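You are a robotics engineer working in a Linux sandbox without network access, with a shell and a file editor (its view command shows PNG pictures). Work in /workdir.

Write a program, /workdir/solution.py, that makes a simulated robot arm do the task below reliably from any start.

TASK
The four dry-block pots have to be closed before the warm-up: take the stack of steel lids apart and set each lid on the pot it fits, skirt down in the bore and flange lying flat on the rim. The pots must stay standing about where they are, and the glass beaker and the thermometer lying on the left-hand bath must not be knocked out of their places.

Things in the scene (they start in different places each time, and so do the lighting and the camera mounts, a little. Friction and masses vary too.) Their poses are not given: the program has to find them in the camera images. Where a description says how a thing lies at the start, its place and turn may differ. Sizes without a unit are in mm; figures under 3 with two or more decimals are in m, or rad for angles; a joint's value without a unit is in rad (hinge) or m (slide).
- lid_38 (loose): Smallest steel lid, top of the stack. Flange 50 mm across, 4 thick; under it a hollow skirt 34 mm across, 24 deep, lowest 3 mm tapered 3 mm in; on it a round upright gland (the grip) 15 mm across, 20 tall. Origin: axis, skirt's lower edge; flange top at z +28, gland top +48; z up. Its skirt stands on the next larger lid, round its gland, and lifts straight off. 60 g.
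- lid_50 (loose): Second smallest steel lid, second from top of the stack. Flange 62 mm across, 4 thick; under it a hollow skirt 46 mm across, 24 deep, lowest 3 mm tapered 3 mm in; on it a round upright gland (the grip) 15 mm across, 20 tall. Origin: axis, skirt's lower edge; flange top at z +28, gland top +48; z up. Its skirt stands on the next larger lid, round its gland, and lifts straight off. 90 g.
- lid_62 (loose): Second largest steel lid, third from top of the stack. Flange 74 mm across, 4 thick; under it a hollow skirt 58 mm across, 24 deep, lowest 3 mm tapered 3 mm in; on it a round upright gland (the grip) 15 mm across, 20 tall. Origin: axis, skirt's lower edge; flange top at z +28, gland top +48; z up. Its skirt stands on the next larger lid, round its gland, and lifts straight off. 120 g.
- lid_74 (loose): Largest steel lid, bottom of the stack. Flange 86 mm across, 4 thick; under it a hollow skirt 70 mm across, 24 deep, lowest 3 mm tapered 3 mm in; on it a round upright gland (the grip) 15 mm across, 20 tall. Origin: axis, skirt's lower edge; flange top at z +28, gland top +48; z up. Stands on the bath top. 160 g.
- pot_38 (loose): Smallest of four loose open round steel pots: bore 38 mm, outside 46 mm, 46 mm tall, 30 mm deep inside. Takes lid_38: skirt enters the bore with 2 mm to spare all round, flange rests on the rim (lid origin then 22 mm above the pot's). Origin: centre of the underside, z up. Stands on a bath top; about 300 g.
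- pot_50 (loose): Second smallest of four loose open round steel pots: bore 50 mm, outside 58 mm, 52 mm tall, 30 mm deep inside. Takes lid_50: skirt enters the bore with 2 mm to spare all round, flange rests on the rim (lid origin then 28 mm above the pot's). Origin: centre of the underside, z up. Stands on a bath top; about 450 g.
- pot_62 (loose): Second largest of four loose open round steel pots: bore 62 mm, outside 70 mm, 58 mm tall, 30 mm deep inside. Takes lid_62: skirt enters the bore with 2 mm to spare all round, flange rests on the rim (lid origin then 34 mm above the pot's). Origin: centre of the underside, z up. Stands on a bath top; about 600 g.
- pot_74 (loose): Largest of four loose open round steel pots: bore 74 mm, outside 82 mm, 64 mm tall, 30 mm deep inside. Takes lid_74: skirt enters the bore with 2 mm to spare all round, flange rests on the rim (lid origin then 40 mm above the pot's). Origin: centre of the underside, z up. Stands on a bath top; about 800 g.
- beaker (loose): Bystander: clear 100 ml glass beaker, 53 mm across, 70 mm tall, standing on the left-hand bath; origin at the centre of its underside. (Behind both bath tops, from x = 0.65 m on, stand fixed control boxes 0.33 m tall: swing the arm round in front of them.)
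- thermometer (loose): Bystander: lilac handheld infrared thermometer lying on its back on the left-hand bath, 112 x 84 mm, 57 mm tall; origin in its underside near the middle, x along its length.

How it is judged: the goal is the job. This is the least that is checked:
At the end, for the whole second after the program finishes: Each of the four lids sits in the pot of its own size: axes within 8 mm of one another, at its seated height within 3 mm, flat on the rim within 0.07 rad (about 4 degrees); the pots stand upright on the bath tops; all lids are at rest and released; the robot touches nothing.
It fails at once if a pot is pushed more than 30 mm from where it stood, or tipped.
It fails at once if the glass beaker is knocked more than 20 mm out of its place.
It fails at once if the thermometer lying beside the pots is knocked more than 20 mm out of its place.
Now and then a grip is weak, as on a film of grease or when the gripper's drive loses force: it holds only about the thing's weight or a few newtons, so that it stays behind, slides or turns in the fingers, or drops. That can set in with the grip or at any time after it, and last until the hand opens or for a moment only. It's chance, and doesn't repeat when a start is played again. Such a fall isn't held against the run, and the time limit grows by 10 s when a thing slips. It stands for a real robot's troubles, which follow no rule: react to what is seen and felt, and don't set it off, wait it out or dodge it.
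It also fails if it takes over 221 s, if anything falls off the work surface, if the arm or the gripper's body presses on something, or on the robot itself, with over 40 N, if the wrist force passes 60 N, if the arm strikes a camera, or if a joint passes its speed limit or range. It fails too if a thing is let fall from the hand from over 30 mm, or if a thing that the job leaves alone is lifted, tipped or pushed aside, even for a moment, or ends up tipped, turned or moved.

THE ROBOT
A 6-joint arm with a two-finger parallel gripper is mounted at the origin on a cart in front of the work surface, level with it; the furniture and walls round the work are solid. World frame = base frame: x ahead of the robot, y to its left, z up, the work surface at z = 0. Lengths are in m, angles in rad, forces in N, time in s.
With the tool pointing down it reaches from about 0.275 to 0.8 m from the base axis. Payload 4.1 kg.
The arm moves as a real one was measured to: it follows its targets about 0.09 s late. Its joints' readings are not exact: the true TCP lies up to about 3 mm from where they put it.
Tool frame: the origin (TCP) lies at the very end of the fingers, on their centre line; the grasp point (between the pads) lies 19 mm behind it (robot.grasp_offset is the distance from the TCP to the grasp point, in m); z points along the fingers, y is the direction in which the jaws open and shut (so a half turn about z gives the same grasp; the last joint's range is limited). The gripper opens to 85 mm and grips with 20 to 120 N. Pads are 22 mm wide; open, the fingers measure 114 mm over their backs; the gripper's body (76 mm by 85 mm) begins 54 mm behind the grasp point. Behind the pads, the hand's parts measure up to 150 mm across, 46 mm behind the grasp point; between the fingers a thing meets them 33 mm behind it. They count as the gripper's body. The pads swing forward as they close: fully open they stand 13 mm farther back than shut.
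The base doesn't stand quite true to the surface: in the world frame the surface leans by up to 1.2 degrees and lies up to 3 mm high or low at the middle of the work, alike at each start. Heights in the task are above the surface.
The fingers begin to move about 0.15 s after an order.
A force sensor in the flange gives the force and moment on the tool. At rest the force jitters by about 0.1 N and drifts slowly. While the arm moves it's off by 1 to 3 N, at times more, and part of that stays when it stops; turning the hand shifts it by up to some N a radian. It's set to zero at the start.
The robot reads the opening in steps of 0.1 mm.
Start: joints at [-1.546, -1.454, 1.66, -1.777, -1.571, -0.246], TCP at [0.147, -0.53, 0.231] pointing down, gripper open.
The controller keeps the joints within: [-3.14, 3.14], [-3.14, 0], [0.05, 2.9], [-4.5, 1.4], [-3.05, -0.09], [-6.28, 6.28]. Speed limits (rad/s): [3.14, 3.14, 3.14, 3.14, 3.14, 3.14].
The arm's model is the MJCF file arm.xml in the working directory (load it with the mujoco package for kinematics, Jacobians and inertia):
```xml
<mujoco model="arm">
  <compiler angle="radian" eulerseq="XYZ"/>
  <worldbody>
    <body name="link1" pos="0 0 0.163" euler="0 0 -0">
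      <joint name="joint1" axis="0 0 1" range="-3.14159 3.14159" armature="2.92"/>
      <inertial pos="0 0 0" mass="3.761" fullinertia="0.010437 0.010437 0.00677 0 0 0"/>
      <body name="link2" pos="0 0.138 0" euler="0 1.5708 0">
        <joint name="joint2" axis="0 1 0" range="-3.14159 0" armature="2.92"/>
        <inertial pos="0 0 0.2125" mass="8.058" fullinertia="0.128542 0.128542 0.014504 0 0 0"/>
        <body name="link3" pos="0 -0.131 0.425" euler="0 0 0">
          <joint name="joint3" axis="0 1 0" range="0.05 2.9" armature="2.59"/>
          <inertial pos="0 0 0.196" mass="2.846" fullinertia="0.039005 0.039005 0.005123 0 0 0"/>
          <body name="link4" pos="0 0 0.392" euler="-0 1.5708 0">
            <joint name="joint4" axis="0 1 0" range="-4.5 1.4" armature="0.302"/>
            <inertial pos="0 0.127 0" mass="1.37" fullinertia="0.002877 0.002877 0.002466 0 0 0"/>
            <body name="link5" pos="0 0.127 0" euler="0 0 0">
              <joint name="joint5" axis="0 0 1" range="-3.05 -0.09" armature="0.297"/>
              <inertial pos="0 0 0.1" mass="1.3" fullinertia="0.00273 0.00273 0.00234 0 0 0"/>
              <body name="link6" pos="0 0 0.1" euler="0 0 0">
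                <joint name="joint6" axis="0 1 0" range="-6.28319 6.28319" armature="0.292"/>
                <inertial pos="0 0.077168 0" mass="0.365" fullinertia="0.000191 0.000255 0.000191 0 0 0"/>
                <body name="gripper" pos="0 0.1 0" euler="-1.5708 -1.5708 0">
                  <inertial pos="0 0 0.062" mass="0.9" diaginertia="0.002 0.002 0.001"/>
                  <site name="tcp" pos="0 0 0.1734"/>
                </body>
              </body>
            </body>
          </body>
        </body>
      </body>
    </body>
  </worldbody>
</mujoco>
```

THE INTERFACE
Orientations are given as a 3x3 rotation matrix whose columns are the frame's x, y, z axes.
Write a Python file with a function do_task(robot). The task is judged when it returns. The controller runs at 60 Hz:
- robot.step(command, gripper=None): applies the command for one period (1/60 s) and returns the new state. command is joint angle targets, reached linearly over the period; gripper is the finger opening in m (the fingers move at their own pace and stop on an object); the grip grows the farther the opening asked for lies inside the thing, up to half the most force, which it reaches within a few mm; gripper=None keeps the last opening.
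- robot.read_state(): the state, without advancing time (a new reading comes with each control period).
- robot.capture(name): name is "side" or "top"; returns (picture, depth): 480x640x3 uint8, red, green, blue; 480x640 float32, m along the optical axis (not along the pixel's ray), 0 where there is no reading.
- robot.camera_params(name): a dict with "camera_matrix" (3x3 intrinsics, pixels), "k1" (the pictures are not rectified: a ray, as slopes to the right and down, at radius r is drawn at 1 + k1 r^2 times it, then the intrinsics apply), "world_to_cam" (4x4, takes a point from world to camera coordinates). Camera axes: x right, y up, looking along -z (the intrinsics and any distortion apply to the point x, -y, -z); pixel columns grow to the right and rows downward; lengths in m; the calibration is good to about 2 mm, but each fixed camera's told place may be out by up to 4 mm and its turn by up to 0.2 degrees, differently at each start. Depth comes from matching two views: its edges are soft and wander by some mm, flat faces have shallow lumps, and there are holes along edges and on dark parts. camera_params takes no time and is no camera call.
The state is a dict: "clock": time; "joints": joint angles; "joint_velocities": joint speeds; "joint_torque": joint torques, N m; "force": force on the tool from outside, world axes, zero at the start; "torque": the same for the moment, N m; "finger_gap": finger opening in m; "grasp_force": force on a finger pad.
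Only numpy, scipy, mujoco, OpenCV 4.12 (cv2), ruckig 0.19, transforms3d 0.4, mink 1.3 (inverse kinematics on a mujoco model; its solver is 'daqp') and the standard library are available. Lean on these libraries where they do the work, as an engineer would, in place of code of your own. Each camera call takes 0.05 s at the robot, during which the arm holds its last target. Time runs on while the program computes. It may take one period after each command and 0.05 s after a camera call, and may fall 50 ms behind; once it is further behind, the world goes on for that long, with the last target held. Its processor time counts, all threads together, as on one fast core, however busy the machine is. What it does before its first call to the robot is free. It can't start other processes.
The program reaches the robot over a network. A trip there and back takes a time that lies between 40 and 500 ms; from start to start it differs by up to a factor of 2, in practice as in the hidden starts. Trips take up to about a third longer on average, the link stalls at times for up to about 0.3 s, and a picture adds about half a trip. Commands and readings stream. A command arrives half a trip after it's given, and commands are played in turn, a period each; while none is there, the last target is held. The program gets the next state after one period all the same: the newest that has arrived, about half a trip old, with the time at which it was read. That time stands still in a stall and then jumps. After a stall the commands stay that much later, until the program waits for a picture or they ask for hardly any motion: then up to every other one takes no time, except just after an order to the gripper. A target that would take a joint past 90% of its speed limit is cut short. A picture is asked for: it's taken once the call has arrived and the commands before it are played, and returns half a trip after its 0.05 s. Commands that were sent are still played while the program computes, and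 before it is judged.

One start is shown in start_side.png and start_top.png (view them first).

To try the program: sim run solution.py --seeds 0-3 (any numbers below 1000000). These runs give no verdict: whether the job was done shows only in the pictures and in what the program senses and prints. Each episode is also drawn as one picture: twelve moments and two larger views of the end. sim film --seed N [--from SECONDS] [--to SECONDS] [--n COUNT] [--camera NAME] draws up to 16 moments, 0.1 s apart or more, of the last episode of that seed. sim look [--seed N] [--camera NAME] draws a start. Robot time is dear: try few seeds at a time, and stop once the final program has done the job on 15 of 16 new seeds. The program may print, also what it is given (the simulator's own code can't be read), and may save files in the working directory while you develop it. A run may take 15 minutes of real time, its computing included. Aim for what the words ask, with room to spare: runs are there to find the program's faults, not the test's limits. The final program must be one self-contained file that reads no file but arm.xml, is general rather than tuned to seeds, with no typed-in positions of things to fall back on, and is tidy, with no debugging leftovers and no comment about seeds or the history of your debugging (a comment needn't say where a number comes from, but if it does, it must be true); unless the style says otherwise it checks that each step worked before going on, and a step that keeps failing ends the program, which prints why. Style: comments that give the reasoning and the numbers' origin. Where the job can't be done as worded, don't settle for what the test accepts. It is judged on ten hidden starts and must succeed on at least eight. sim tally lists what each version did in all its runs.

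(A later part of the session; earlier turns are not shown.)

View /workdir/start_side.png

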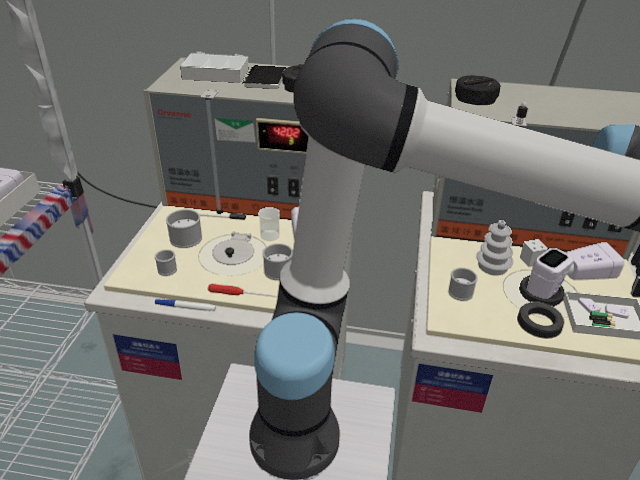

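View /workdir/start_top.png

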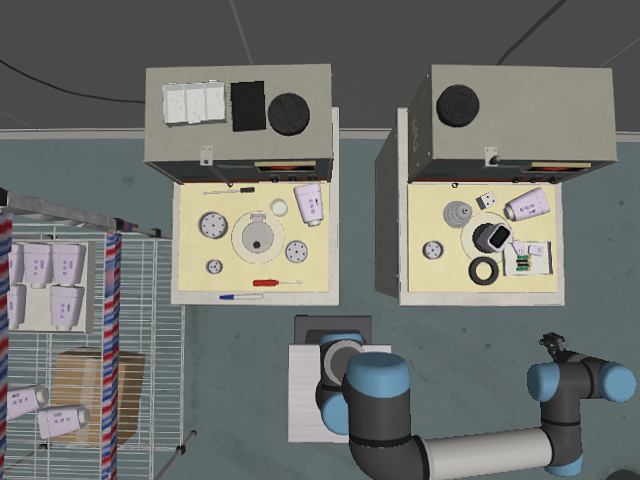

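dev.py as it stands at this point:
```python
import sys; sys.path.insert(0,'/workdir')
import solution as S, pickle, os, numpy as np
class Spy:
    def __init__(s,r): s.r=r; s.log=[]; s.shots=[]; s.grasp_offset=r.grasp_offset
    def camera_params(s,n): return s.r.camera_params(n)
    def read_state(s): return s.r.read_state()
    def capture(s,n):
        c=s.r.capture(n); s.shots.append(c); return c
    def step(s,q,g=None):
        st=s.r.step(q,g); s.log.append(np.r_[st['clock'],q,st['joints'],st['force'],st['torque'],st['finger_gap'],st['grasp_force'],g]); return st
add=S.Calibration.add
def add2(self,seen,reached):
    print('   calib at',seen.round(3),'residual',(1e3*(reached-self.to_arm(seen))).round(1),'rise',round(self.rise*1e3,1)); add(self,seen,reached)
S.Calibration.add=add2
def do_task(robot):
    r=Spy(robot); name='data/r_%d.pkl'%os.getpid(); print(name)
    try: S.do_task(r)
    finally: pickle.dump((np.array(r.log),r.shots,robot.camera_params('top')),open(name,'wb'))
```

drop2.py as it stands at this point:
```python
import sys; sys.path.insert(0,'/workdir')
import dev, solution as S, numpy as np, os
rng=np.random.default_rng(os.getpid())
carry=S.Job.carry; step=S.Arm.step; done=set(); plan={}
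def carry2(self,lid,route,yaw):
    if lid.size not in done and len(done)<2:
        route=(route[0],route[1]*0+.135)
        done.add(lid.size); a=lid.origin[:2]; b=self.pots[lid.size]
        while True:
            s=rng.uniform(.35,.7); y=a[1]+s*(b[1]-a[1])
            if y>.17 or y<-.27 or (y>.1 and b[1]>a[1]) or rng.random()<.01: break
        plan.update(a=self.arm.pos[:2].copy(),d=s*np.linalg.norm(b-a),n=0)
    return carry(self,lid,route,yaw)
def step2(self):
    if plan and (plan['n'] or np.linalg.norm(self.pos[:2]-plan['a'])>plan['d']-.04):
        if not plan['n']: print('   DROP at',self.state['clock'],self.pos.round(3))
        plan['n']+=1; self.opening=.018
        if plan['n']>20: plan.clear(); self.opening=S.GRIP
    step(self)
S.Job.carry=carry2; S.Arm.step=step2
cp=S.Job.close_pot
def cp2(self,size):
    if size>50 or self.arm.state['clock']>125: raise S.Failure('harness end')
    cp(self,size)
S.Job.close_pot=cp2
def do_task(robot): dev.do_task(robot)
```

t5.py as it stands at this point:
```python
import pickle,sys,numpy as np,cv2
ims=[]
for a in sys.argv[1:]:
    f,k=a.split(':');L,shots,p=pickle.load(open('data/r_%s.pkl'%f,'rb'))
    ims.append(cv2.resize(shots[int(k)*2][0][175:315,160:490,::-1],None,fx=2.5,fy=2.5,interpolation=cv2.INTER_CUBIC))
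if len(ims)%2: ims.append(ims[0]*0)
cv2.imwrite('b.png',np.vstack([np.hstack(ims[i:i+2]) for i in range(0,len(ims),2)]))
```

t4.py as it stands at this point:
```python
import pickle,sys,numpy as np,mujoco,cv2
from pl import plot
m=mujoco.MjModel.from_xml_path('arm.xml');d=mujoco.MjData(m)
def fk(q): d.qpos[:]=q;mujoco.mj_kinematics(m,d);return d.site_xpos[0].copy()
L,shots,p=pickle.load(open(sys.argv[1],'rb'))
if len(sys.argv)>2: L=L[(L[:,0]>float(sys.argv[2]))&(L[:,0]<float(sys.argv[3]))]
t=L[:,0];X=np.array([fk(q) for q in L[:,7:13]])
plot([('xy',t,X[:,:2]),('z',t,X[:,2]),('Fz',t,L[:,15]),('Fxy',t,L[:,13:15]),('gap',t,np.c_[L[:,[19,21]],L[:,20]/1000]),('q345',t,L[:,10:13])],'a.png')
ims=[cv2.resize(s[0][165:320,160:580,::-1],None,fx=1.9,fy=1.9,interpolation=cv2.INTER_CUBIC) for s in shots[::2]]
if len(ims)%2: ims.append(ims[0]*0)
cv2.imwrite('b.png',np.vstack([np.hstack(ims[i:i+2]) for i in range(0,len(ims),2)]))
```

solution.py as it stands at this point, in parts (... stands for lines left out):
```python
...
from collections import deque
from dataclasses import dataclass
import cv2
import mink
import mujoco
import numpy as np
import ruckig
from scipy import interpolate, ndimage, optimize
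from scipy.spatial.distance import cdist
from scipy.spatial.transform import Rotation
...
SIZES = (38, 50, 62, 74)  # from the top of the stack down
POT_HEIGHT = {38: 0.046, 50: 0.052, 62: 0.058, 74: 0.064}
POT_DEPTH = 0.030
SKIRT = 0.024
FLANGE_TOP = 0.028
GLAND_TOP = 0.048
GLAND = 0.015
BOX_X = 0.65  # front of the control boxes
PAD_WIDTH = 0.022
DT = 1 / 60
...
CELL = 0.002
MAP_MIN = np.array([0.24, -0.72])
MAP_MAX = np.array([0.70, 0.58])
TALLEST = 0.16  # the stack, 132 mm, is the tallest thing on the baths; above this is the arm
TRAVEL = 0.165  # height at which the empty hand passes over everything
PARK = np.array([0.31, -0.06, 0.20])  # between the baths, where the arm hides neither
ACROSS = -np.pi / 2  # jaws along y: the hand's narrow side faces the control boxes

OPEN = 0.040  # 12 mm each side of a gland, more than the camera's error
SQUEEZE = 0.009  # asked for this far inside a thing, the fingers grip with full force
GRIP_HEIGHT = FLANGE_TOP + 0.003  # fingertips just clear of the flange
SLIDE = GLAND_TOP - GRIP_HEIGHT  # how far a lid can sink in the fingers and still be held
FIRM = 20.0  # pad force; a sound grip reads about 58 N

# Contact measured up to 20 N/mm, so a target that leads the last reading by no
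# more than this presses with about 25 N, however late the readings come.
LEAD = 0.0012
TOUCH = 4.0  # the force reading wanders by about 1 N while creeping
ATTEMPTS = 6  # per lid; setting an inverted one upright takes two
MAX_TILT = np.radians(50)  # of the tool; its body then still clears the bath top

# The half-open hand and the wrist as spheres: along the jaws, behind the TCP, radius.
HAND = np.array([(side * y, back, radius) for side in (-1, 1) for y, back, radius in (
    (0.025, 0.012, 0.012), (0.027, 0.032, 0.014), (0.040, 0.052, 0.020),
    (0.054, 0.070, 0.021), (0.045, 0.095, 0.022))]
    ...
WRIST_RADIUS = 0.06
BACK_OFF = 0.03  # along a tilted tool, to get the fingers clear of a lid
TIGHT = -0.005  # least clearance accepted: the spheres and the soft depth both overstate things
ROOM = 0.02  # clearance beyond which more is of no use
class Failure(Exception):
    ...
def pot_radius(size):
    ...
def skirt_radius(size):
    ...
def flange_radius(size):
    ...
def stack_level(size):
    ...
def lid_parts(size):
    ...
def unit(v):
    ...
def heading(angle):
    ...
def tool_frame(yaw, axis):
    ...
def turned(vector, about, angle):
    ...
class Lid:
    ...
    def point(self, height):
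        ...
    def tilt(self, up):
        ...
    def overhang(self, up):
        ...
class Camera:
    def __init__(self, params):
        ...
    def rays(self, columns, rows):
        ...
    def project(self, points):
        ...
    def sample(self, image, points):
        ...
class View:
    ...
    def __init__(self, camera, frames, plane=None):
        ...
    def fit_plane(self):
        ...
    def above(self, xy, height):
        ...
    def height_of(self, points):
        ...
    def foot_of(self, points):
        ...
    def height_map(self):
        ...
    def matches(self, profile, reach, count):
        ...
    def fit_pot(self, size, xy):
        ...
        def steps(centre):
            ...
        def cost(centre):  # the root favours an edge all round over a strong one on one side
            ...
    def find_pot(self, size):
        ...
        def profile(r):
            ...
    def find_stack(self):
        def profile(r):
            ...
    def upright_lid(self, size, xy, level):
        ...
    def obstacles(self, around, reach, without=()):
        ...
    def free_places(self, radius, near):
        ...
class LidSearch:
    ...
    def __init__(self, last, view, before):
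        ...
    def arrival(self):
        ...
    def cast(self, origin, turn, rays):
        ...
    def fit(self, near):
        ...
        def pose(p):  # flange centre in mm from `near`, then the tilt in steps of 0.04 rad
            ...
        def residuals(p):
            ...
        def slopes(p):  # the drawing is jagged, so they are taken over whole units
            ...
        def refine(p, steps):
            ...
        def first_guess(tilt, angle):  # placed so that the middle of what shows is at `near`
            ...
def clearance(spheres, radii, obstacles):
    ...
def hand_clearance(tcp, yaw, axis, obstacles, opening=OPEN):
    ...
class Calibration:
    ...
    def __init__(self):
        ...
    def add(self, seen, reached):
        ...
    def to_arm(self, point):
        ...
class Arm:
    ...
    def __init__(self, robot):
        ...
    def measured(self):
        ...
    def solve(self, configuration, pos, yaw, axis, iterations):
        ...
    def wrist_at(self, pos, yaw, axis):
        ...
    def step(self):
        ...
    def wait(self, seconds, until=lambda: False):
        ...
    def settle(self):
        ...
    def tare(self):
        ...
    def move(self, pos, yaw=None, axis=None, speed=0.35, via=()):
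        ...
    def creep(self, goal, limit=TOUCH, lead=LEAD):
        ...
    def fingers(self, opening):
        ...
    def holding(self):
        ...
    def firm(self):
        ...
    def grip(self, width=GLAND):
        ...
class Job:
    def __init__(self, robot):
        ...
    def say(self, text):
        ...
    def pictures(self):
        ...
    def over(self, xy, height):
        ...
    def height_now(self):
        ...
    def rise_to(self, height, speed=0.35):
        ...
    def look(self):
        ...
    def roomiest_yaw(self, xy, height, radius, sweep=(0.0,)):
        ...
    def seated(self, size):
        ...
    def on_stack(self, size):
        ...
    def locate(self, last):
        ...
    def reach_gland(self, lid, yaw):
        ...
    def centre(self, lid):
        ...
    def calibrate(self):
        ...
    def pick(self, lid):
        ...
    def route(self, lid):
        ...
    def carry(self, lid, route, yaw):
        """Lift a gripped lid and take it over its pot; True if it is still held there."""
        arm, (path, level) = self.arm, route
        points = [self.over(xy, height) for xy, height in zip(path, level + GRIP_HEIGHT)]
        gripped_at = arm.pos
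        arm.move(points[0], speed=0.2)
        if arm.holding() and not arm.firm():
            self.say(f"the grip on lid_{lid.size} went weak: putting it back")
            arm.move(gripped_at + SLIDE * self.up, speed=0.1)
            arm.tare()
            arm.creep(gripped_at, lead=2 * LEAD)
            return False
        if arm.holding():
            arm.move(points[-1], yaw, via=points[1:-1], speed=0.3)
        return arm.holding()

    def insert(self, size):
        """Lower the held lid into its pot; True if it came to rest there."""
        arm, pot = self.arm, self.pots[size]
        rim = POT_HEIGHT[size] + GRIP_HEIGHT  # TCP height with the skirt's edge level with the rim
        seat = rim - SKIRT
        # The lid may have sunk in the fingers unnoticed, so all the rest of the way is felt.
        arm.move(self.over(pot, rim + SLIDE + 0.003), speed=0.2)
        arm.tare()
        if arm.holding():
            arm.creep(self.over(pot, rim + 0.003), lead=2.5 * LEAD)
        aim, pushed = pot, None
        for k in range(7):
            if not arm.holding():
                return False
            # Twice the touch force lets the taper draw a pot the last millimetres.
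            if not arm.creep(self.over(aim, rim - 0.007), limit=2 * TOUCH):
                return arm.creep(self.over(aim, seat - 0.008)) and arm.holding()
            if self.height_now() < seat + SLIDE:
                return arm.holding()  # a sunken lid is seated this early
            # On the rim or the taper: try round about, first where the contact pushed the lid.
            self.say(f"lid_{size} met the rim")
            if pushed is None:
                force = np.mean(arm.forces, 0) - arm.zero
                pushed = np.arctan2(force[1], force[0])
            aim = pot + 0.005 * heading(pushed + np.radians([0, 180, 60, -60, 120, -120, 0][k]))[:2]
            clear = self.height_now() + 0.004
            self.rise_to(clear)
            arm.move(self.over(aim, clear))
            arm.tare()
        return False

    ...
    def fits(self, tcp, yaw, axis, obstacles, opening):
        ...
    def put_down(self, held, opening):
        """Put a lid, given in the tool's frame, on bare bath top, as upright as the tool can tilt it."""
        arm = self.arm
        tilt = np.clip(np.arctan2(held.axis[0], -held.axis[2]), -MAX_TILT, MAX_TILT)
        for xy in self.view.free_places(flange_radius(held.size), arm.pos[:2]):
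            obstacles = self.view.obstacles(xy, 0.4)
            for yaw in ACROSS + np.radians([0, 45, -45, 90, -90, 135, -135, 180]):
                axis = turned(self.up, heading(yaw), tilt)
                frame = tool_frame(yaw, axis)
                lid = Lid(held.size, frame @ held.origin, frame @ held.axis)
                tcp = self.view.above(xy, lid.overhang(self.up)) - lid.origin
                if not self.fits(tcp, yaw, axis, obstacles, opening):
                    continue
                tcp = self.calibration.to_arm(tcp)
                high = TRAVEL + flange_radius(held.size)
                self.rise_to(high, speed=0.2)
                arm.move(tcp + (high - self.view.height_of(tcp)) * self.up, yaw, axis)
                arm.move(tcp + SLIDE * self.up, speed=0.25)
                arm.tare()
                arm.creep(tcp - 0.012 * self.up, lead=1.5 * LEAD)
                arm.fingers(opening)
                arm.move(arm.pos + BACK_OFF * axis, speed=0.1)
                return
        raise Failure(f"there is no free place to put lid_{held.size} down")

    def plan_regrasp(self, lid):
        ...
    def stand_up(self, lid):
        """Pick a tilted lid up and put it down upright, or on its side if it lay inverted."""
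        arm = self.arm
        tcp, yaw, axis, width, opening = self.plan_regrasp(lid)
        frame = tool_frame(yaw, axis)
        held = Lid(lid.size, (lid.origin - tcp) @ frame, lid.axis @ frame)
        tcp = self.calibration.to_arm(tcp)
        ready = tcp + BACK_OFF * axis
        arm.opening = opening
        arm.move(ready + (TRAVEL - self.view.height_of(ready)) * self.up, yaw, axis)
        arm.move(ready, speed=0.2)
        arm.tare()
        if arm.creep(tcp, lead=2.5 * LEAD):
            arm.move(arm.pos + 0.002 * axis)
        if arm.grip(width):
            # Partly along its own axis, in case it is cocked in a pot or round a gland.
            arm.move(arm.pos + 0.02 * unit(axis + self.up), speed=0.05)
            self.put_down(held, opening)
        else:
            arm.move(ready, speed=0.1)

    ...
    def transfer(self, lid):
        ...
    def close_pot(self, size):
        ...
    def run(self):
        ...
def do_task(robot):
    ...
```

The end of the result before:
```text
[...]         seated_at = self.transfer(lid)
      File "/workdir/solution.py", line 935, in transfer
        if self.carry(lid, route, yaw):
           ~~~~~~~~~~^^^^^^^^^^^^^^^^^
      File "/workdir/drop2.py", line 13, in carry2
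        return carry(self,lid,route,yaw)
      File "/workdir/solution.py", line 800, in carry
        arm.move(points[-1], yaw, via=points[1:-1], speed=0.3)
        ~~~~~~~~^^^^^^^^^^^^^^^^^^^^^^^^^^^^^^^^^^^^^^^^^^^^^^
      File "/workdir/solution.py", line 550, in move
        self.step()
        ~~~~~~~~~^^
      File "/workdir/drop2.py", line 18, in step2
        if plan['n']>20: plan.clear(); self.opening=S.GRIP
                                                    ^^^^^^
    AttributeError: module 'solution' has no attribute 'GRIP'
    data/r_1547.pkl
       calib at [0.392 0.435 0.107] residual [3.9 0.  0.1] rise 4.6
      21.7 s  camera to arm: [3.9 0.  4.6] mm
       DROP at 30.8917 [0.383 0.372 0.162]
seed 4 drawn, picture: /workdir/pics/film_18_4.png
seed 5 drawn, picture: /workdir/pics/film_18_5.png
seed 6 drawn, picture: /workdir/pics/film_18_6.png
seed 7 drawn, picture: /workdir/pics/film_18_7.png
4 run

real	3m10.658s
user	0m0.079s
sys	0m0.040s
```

```bash
cd /workdir; cat > drop2.py <<'E'
import sys; sys.path.insert(0,'/workdir')
import dev, solution as S, numpy as np, os
carry=S.Job.carry; step=S.Arm.step; done=set(); plan={}
def carry2(self,lid,route,yaw):
    if lid.size not in done:
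        done.add(lid.size)
        a=route[0][0]; free=self.view.free_places(.03,a); free=free[(np.linalg.norm(free-a,axis=1)>.12)&(abs(free[:,1]-.3)<.12)&(free[:,0]>.38)]
        b=free[0]; e=b+.05*S.unit(b-a); path=np.linspace(a,e,30)
        route=(path,np.full(30,.135)); plan.update(b=b,n=0)
    return carry(self,lid,route,yaw)
def step2(self):
    if plan and (plan['n'] or np.linalg.norm(self.pos[:2]-plan['b'])<.085):
        if not plan['n']: print('   DROP at',self.state['clock'],self.pos.round(3))
        plan['n']+=1; self.opening=.018
        if plan['n']>20: plan.clear(); self.opening=.006
    step(self)
S.Job.carry=carry2; S.Arm.step=step2
ins=S.Job.insert
def ins2(self,size):
    self.arm.wait(.8)
    return self.arm.holding() and ins(self,size)
S.Job.insert=ins2
cp=S.Job.close_pot
def cp2(self,size):
    if size>50 or self.arm.state['clock']>115: raise S.Failure('harness end')
    cp(self,size)
S.Job.close_pot=cp2
def do_task(robot): dev.do_task(robot)
E
grep -c "" solution.py; grep -n "def " solution.py | awk '{print $3}' | sort | uniq -d; time sim run drop2.py --seeds 4-7
```

```text
983

__init__(self,
profile(r):
seed 4: ran (32.06 s, 0.78 s of it while the program computed)
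  peaks (forces smoothed over 0.04 s; joint_speed as a share of its limit): {'wrist_N': 8.2, 'joint_speed': 0.55}
  printed:
    data/r_1635.pkl
       calib at [ 0.375 -0.329  0.112] residual [ 4.  -6.   0.1] rise -0.1
      16.6 s  camera to arm: [ 4.  -6.  -0.1] mm
       DROP at 25.6583 [0.5   0.098 0.165]
      27.1 s  lid_38 is no longer in the hand
      29.5 s  lid_38 lies at [0.562 0.173], tilted by 71 degrees
    Stopped: there is no room for the hand at the fallen lid_38
seed 5: ran (122.51 s, 2.04 s of it while the program computed)
  peaks (forces smoothed over 0.04 s; joint_speed as a share of its limit): {'wrist_N': 15.54, 'joint_speed': 0.56}
  printed:
    data/r_1637.pkl
       calib at [0.443 0.425 0.112] residual [-0.  -0.2  0. ] rise 0.1
      20.9 s  camera to arm: [-0.  -0.2  0.1] mm
       DROP at 30.275 [0.48  0.41  0.164]
      31.8 s  lid_38 is no longer in the hand
      34.7 s  lid_38 lies at [0.602 0.349], tilted by 128 degrees
      61.5 s  lid_38 lies at [0.558 0.437], tilted by 63 degrees
      86.1 s  lid_38 lies at [0.534 0.32 ], tilted by 0 degrees
     120.1 s  lid_38 is seated
    Stopped: harness end
seed 6: ran (36.35 s, 0.72 s of it while the program computed)
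  peaks (forces smoothed over 0.04 s; joint_speed as a share of its limit): {'wrist_N': 8.48, 'joint_speed': 0.65}
  printed:
    data/r_1639.pkl
       calib at [0.409 0.114 0.114] residual [1.  0.2 0. ] rise -1.9
      20.4 s  camera to arm: [ 1.   0.2 -1.9] mm
       DROP at 29.325 [0.448 0.138 0.164]
      30.8 s  lid_38 is no longer in the hand
      33.4 s  lid_38 lies at [0.581 0.174], tilted by 128 degrees
    Stopped: there is no room for the hand at the fallen lid_38
seed 7: ran (127.57 s, 2.12 s of it while the program computed)
  peaks (forces smoothed over 0.04 s; joint_speed as a share of its limit): {'wrist_N': 17.04, 'joint_speed': 0.67}
  printed:
    data/r_1641.pkl
       calib at [0.392 0.436 0.107] residual [ 3.7 -0.2  0.1] rise 4.6
      18.6 s  camera to arm: [ 3.7 -0.2  4.6] mm
       DROP at 27.85 [0.466 0.399 0.164]
      29.4 s  lid_38 is no longer in the hand
      32.1 s  lid_38 lies at [0.559 0.349], tilted by 68 degrees
      55.0 s  lid_38 lies at [0.417 0.34 ], tilted by 0 degrees
      83.4 s  lid_38 is seated
       DROP at 92.7333 [0.469 0.398 0.164]
      94.3 s  lid_50 is no longer in the hand
      97.1 s  lid_50 lies at [0.531 0.37 ], tilted by 0 degrees
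     125.4 s  lid_50 is seated
    Stopped: harness end
seed 4 drawn, picture: /workdir/pics/film_22_4.png
seed 5 drawn, picture: /workdir/pics/film_22_5.png
seed 6 drawn, picture: /workdir/pics/film_22_6.png
seed 7 drawn, picture: /workdir/pics/film_22_7.png
4 run

real	8m17.455s
user	0m0.077s
sys	0m0.021s
```

```bash
cd /workdir; python t5.py 1635:2 1639:2 1637:2 1637:3 1637:4 1637:5 1641:2 1641:3; python t4.py data/r_1637.pkl 30 125; cp a.png c.png; python t5.py 1635:2 1639:2 1637:2 1637:3 1637:4 1637:5 1641:2 1641:3
```

View /workdir/b.png

View /workdir/c.png

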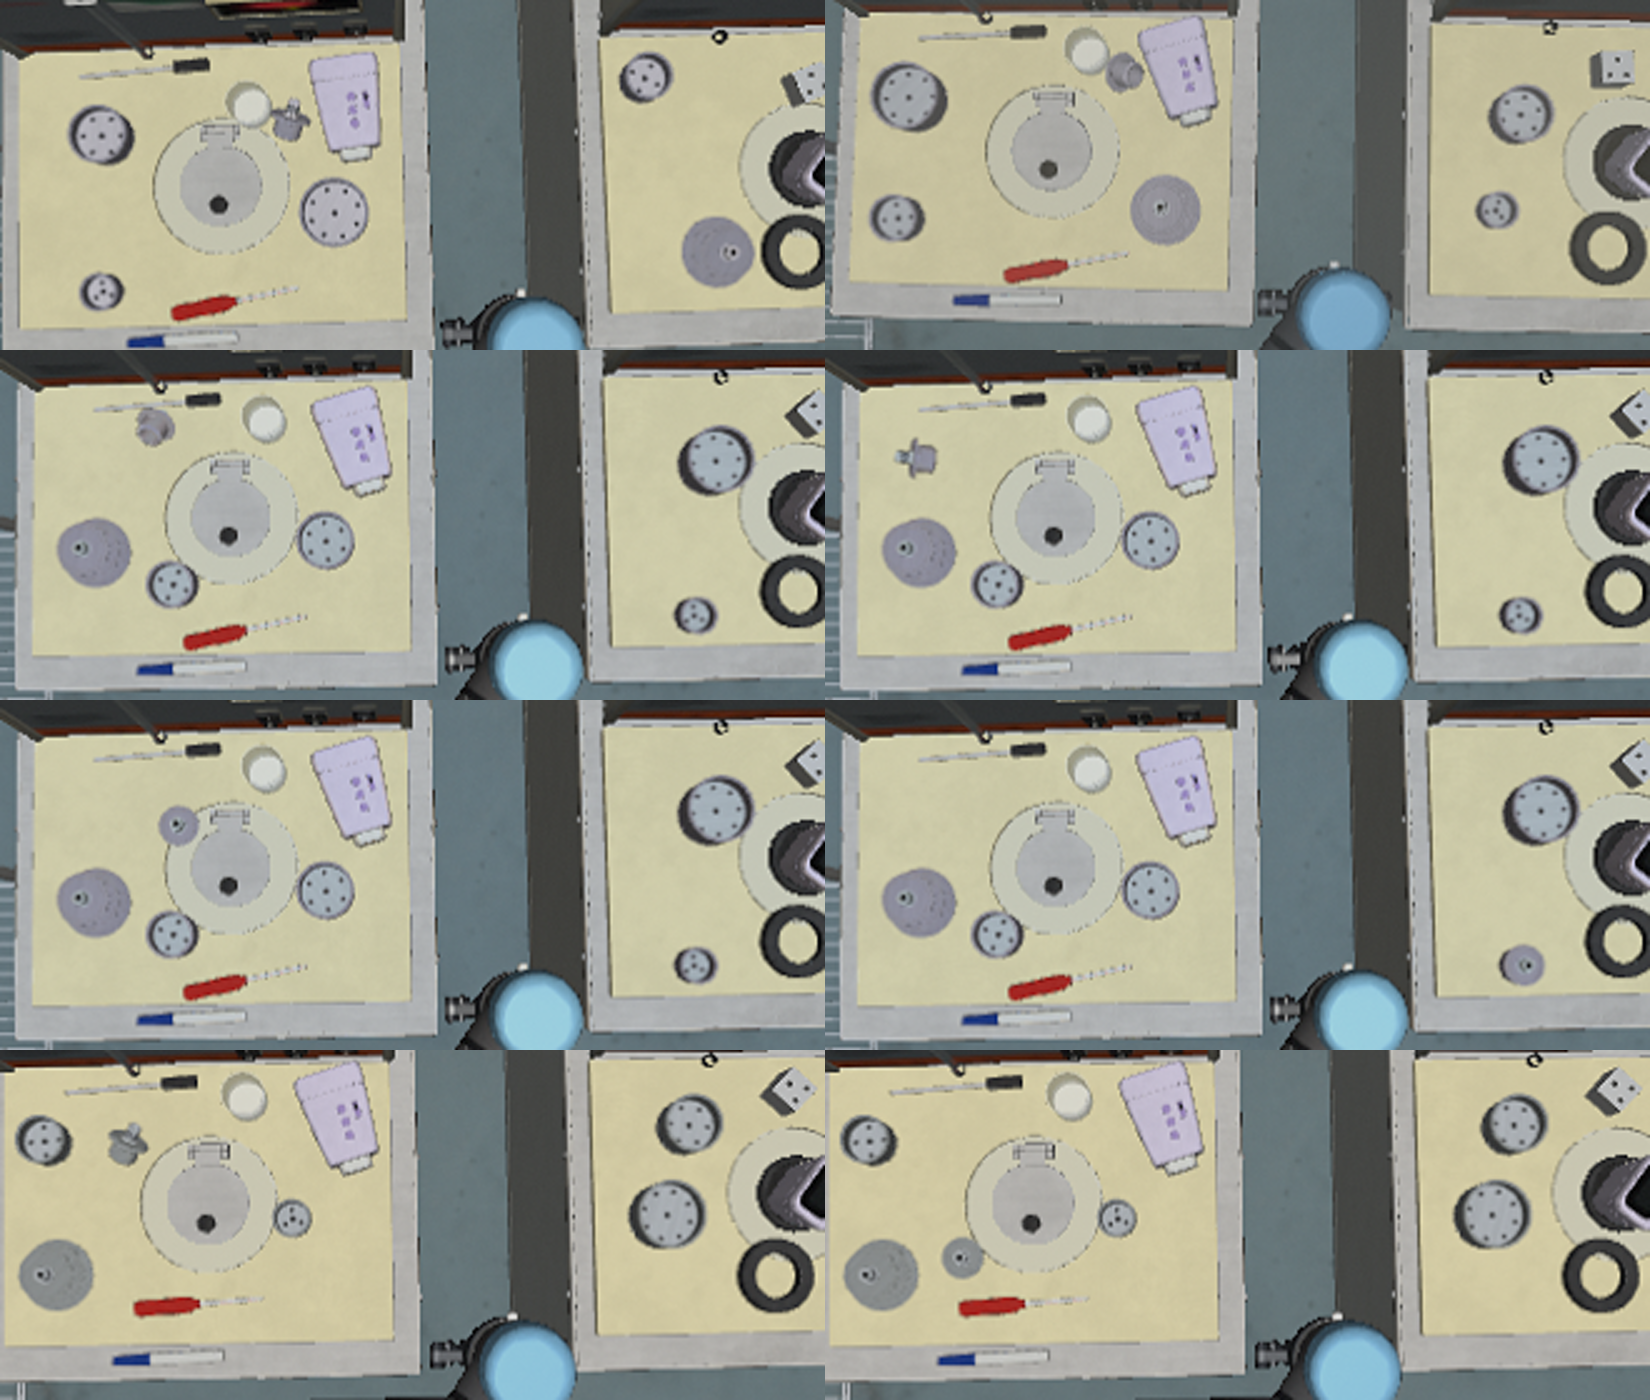

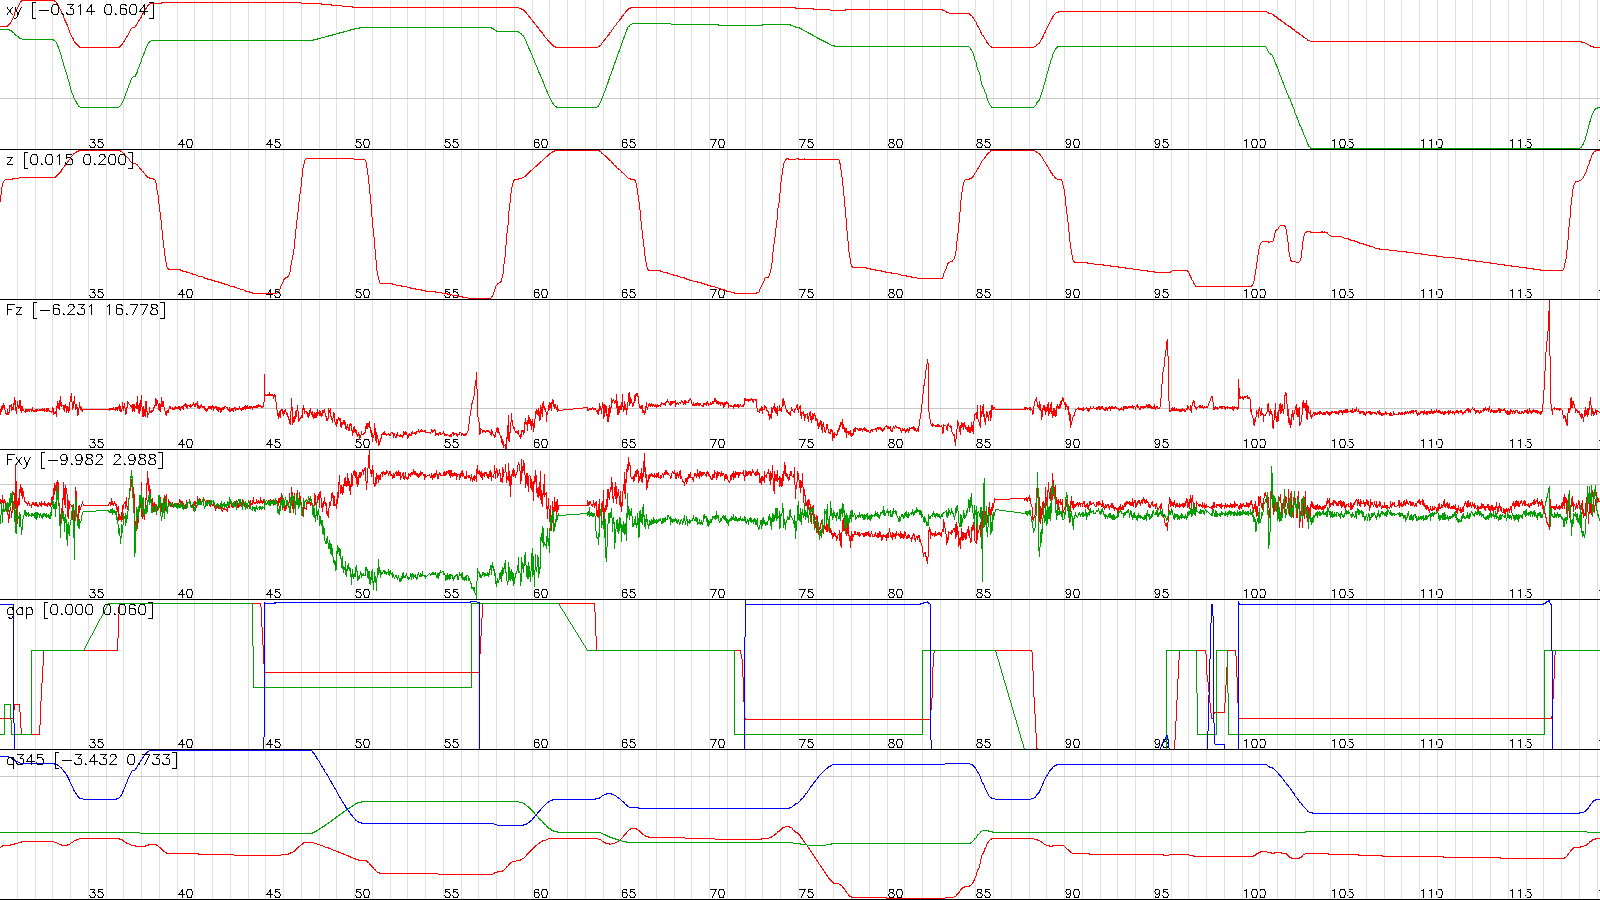

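```bash
cd /workdir; python - <<'E'
s=open('solution.py').read()
def sub(a,b,n=1):
    global s
    assert s.count(a)==n,(a,s.count(a)); s=s.replace(a,b)
sub('''# Contact measured up to 20 N/mm, so a target that leads the last reading by no
# more than this presses with about 25 N, however late the readings come.
LEAD = 0.0012
''','''# Contact measured up to 20 N/mm, so a target that leads the last reading by no
# more than LEAD presses with at most 30 N, however late the readings come.
LEAD = 0.0015
LONG_LEAD = 0.0024  # quicker, for stretches where contact is unlikely or yielding
''')
sub("lead=2.5 * LEAD","lead=LONG_LEAD",2)
sub("lead=2 * LEAD","lead=LONG_LEAD")
sub(", lead=1.5 * LEAD","")
sub("gripped_at + SLIDE * self.up","gripped_at + (SLIDE + 0.003) * self.up")
sub('''            if self.height_now() < seat + SLIDE:
                return arm.holding()  # a sunken lid is seated this early
''','')
sub("self.over(aim, rim - 0.007)","self.over(aim, seat + SLIDE)")
sub("        arm.move(points[0], speed=0.2)\n","        arm.move(points[0], speed=0.2)\n        arm.settle()\n")
open('solution.py','w').write(s)
E
cat > grab2.py <<'E'
import pickle, os
def do_task(robot):
    pickle.dump(dict(state=robot.read_state(),top=[robot.capture('top') for _ in range(2)],top_p=robot.camera_params('top')),open('data/h%d.pkl'%os.getpid(),'wb'))
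E
time sim run grab2.py --seeds 100-123 | tail -2
cat > t8.py <<'E'
import solution as S, pickle,glob,time,numpy as np,cv2
np.set_printoptions(precision=1,suppress=True,linewidth=200)
ims=[]
for f in sorted(glob.glob('data/h*.pkl')):
    o=pickle.load(open(f,'rb'));fr=list(o['top'])
    class R:
        def camera_params(s,n):return o['top_p']
        def read_state(s):return o['state']
        def capture(s,n):return fr.pop()
    im=cv2.resize(o['top'][0][0][170:310,160:500,::-1],None,fx=1.3,fy=1.3);ims.append(im)
    try: j=S.Job(R())
    except S.Failure as e: print(f,e);continue
    v=j.view;lid=j.on_stack(38)
    for s in S.SIZES: cv2.putText(im,str(s),tuple(((v.camera.project(v.above(j.pots[s],.05))-[160,170])*1.3+[-9,5]).astype(int).tolist()),0,.45,(0,0,255),1)
    print(f[5:],bool(lid),'step',np.array([v.fit_pot(s,j.pots[s])[1] for s in S.SIZES]),'room pots',np.array([j.roomiest_yaw(j.pots[s],S.POT_HEIGHT[s]+.007,S.pot_radius(s))[1]*1e3 for s in S.SIZES]),'stack',j.stack.round(2).tolist(),np.array([j.roomiest_yaw(j.stack,.115-.028*i,.043)[1]*1e3 for i in range(4)]),round(j.roomiest_yaw(j.stack,.115,.025,np.radians([-45,0,45]))[1]*1e3),'xmax',max(p[0] for p in j.pots.values()).round(3))
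cv2.imwrite('a.png',np.vstack([np.hstack(ims[i:i+4]) for i in range(0,len(ims),4)]))
E
python t8.py
```

View /workdir/a.png

```text
  peaks (forces smoothed over 0.04 s; joint_speed as a share of its limit): {'wrist_N': 0.02, 'joint_speed': 0.0}
24 run
h1773.pkl True step [20.1 19.4 21.  20.2] room pots [20. 20. 20. 20.] stack [0.42, 0.15] [20. 20. 20. 20.] 20 xmax 0.59
h1775.pkl True step [25.6 27.4 24.2 26.7] room pots [20. 20. 20. 20.] stack [0.51, -0.34] [20. 20. 20. 20.] 20 xmax 0.572
h1776.pkl True step [26.4 24.2 27.3 32. ] room pots [20.  20.  12.5 20. ] stack [0.51, 0.46] [20. 20. 20. 20.] 20 xmax 0.595
h1777.pkl True step [29.1 25.4 24.6 25.5] room pots [20. 20. 20. 20.] stack [0.36, -0.31] [20. 20. 20. 20.] 20 xmax 0.547
h1806.pkl True step [20.3 24.2 22.7 20.8] room pots [20. 20. 20. 20.] stack [0.42, 0.39] [20. 20. 20. 20.] 20 xmax 0.534
h1809.pkl True step [26.4 24.5 25.1 26.1] room pots [20. 20. 20. 20.] stack [0.55, 0.46] [20. 20. 20. 20.] 20 xmax 0.571
h1812.pkl True step [25.3 24.2 27.8 33.5] room pots [20.  19.8 20.  20. ] stack [0.54, 0.38] [20. 20. 20. 20.] 20 xmax 0.572
h1815.pkl True step [24.1 28.1 34.4 31.4] room pots [20. 20. 20. 20.] stack [0.44, 0.44] [20. 20. 20. 20.] 20 xmax 0.525
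h1838.pkl True step [26.3 20.1 25.  25.5] room pots [20. 20. 20. 20.] stack [0.45, 0.12] [20. 20. 20. 20.] 20 xmax 0.547
h1841.pkl True step [23.8 24.3 27.2 21.8] room pots [20. 20. 20. 20.] stack [0.42, 0.13] [20. 20. 20. 20.] 20 xmax 0.535
h1844.pkl True step [24.8 33.5 26.1 27.3] room pots [20. 20. 20. 20.] stack [0.38, -0.33] [20. 20. 20. 20.] 20 xmax 0.507
h1847.pkl True step [32.  29.1 24.1 24.8] room pots [20. 20. 20. 20.] stack [0.48, 0.4] [20. 20. 20. 20.] 20 xmax 0.532
h1870.pkl True step [21.4 29.4 22.1 23.2] room pots [20. 20. 20. 20.] stack [0.45, -0.33] [20.  20.  20.  19.6] 20 xmax 0.576
h1874.pkl True step [31.  26.  23.8 22.6] room pots [20. 20. 20. 20.] stack [0.56, -0.27] [20. 20. 20. 20.] 20 xmax 0.555
h1877.pkl True step [24.2 30.2 23.9 25.1] room pots [20. 20. 20. 20.] stack [0.53, 0.42] [20. 20. 20. 20.] 20 xmax 0.558
h1880.pkl True step [23.1 27.2 17.  18.9] room pots [20. 20. 20. 20.] stack [0.5, -0.33] [20. 20. 20. 20.] 20 xmax 0.517
h1903.pkl True step [20.3 22.7 27.7 22.6] room pots [20. 20. 20. 20.] stack [0.49, -0.3] [20. 20. 20. 20.] 20 xmax 0.546
h1906.pkl True step [34.7 28.  27.7 27.3] room pots [20. 20. 20. 20.] stack [0.37, -0.31] [20. 20. 20. 20.] 20 xmax 0.561
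h1909.pkl True step [26.4 27.3 25.1 24.2] room pots [ 7.8 20.  20.  20. ] stack [0.45, 0.15] [20. 20. 20. 20.] 20 xmax 0.602
h1917.pkl True step [32.6 26.5 27.5 28.3] room pots [20.  20.  11.1 20. ] stack [0.37, 0.34] [20. 20. 20. 20.] 20 xmax 0.589
h1935.pkl True step [26.1 23.9 32.7 24.4] room pots [20. 20. 20. 20.] stack [0.46, 0.36] [20. 20. 20. 20.] 20 xmax 0.563
h1938.pkl True step [22.6 25.5 23.2 30.8] room pots [20. 20. 20. 20.] stack [0.38, -0.29] [20. 20. 20. 20.] 20 xmax 0.557
h1946.pkl True step [26.5 21.8 19.9 22. ] room pots [20. 20. 20. 20.] stack [0.53, 0.43] [20. 20. 20. 20.] 20 xmax 0.525
h1949.pkl True step [25.3 23.5 33.  25.4] room pots [20. 20. 20. 20.] stack [0.56, -0.26] [20. 20. 20. 20.] 20 xmax 0.57

real	1m15.250s
user	0m0.064s
sys	0m0.031s
```

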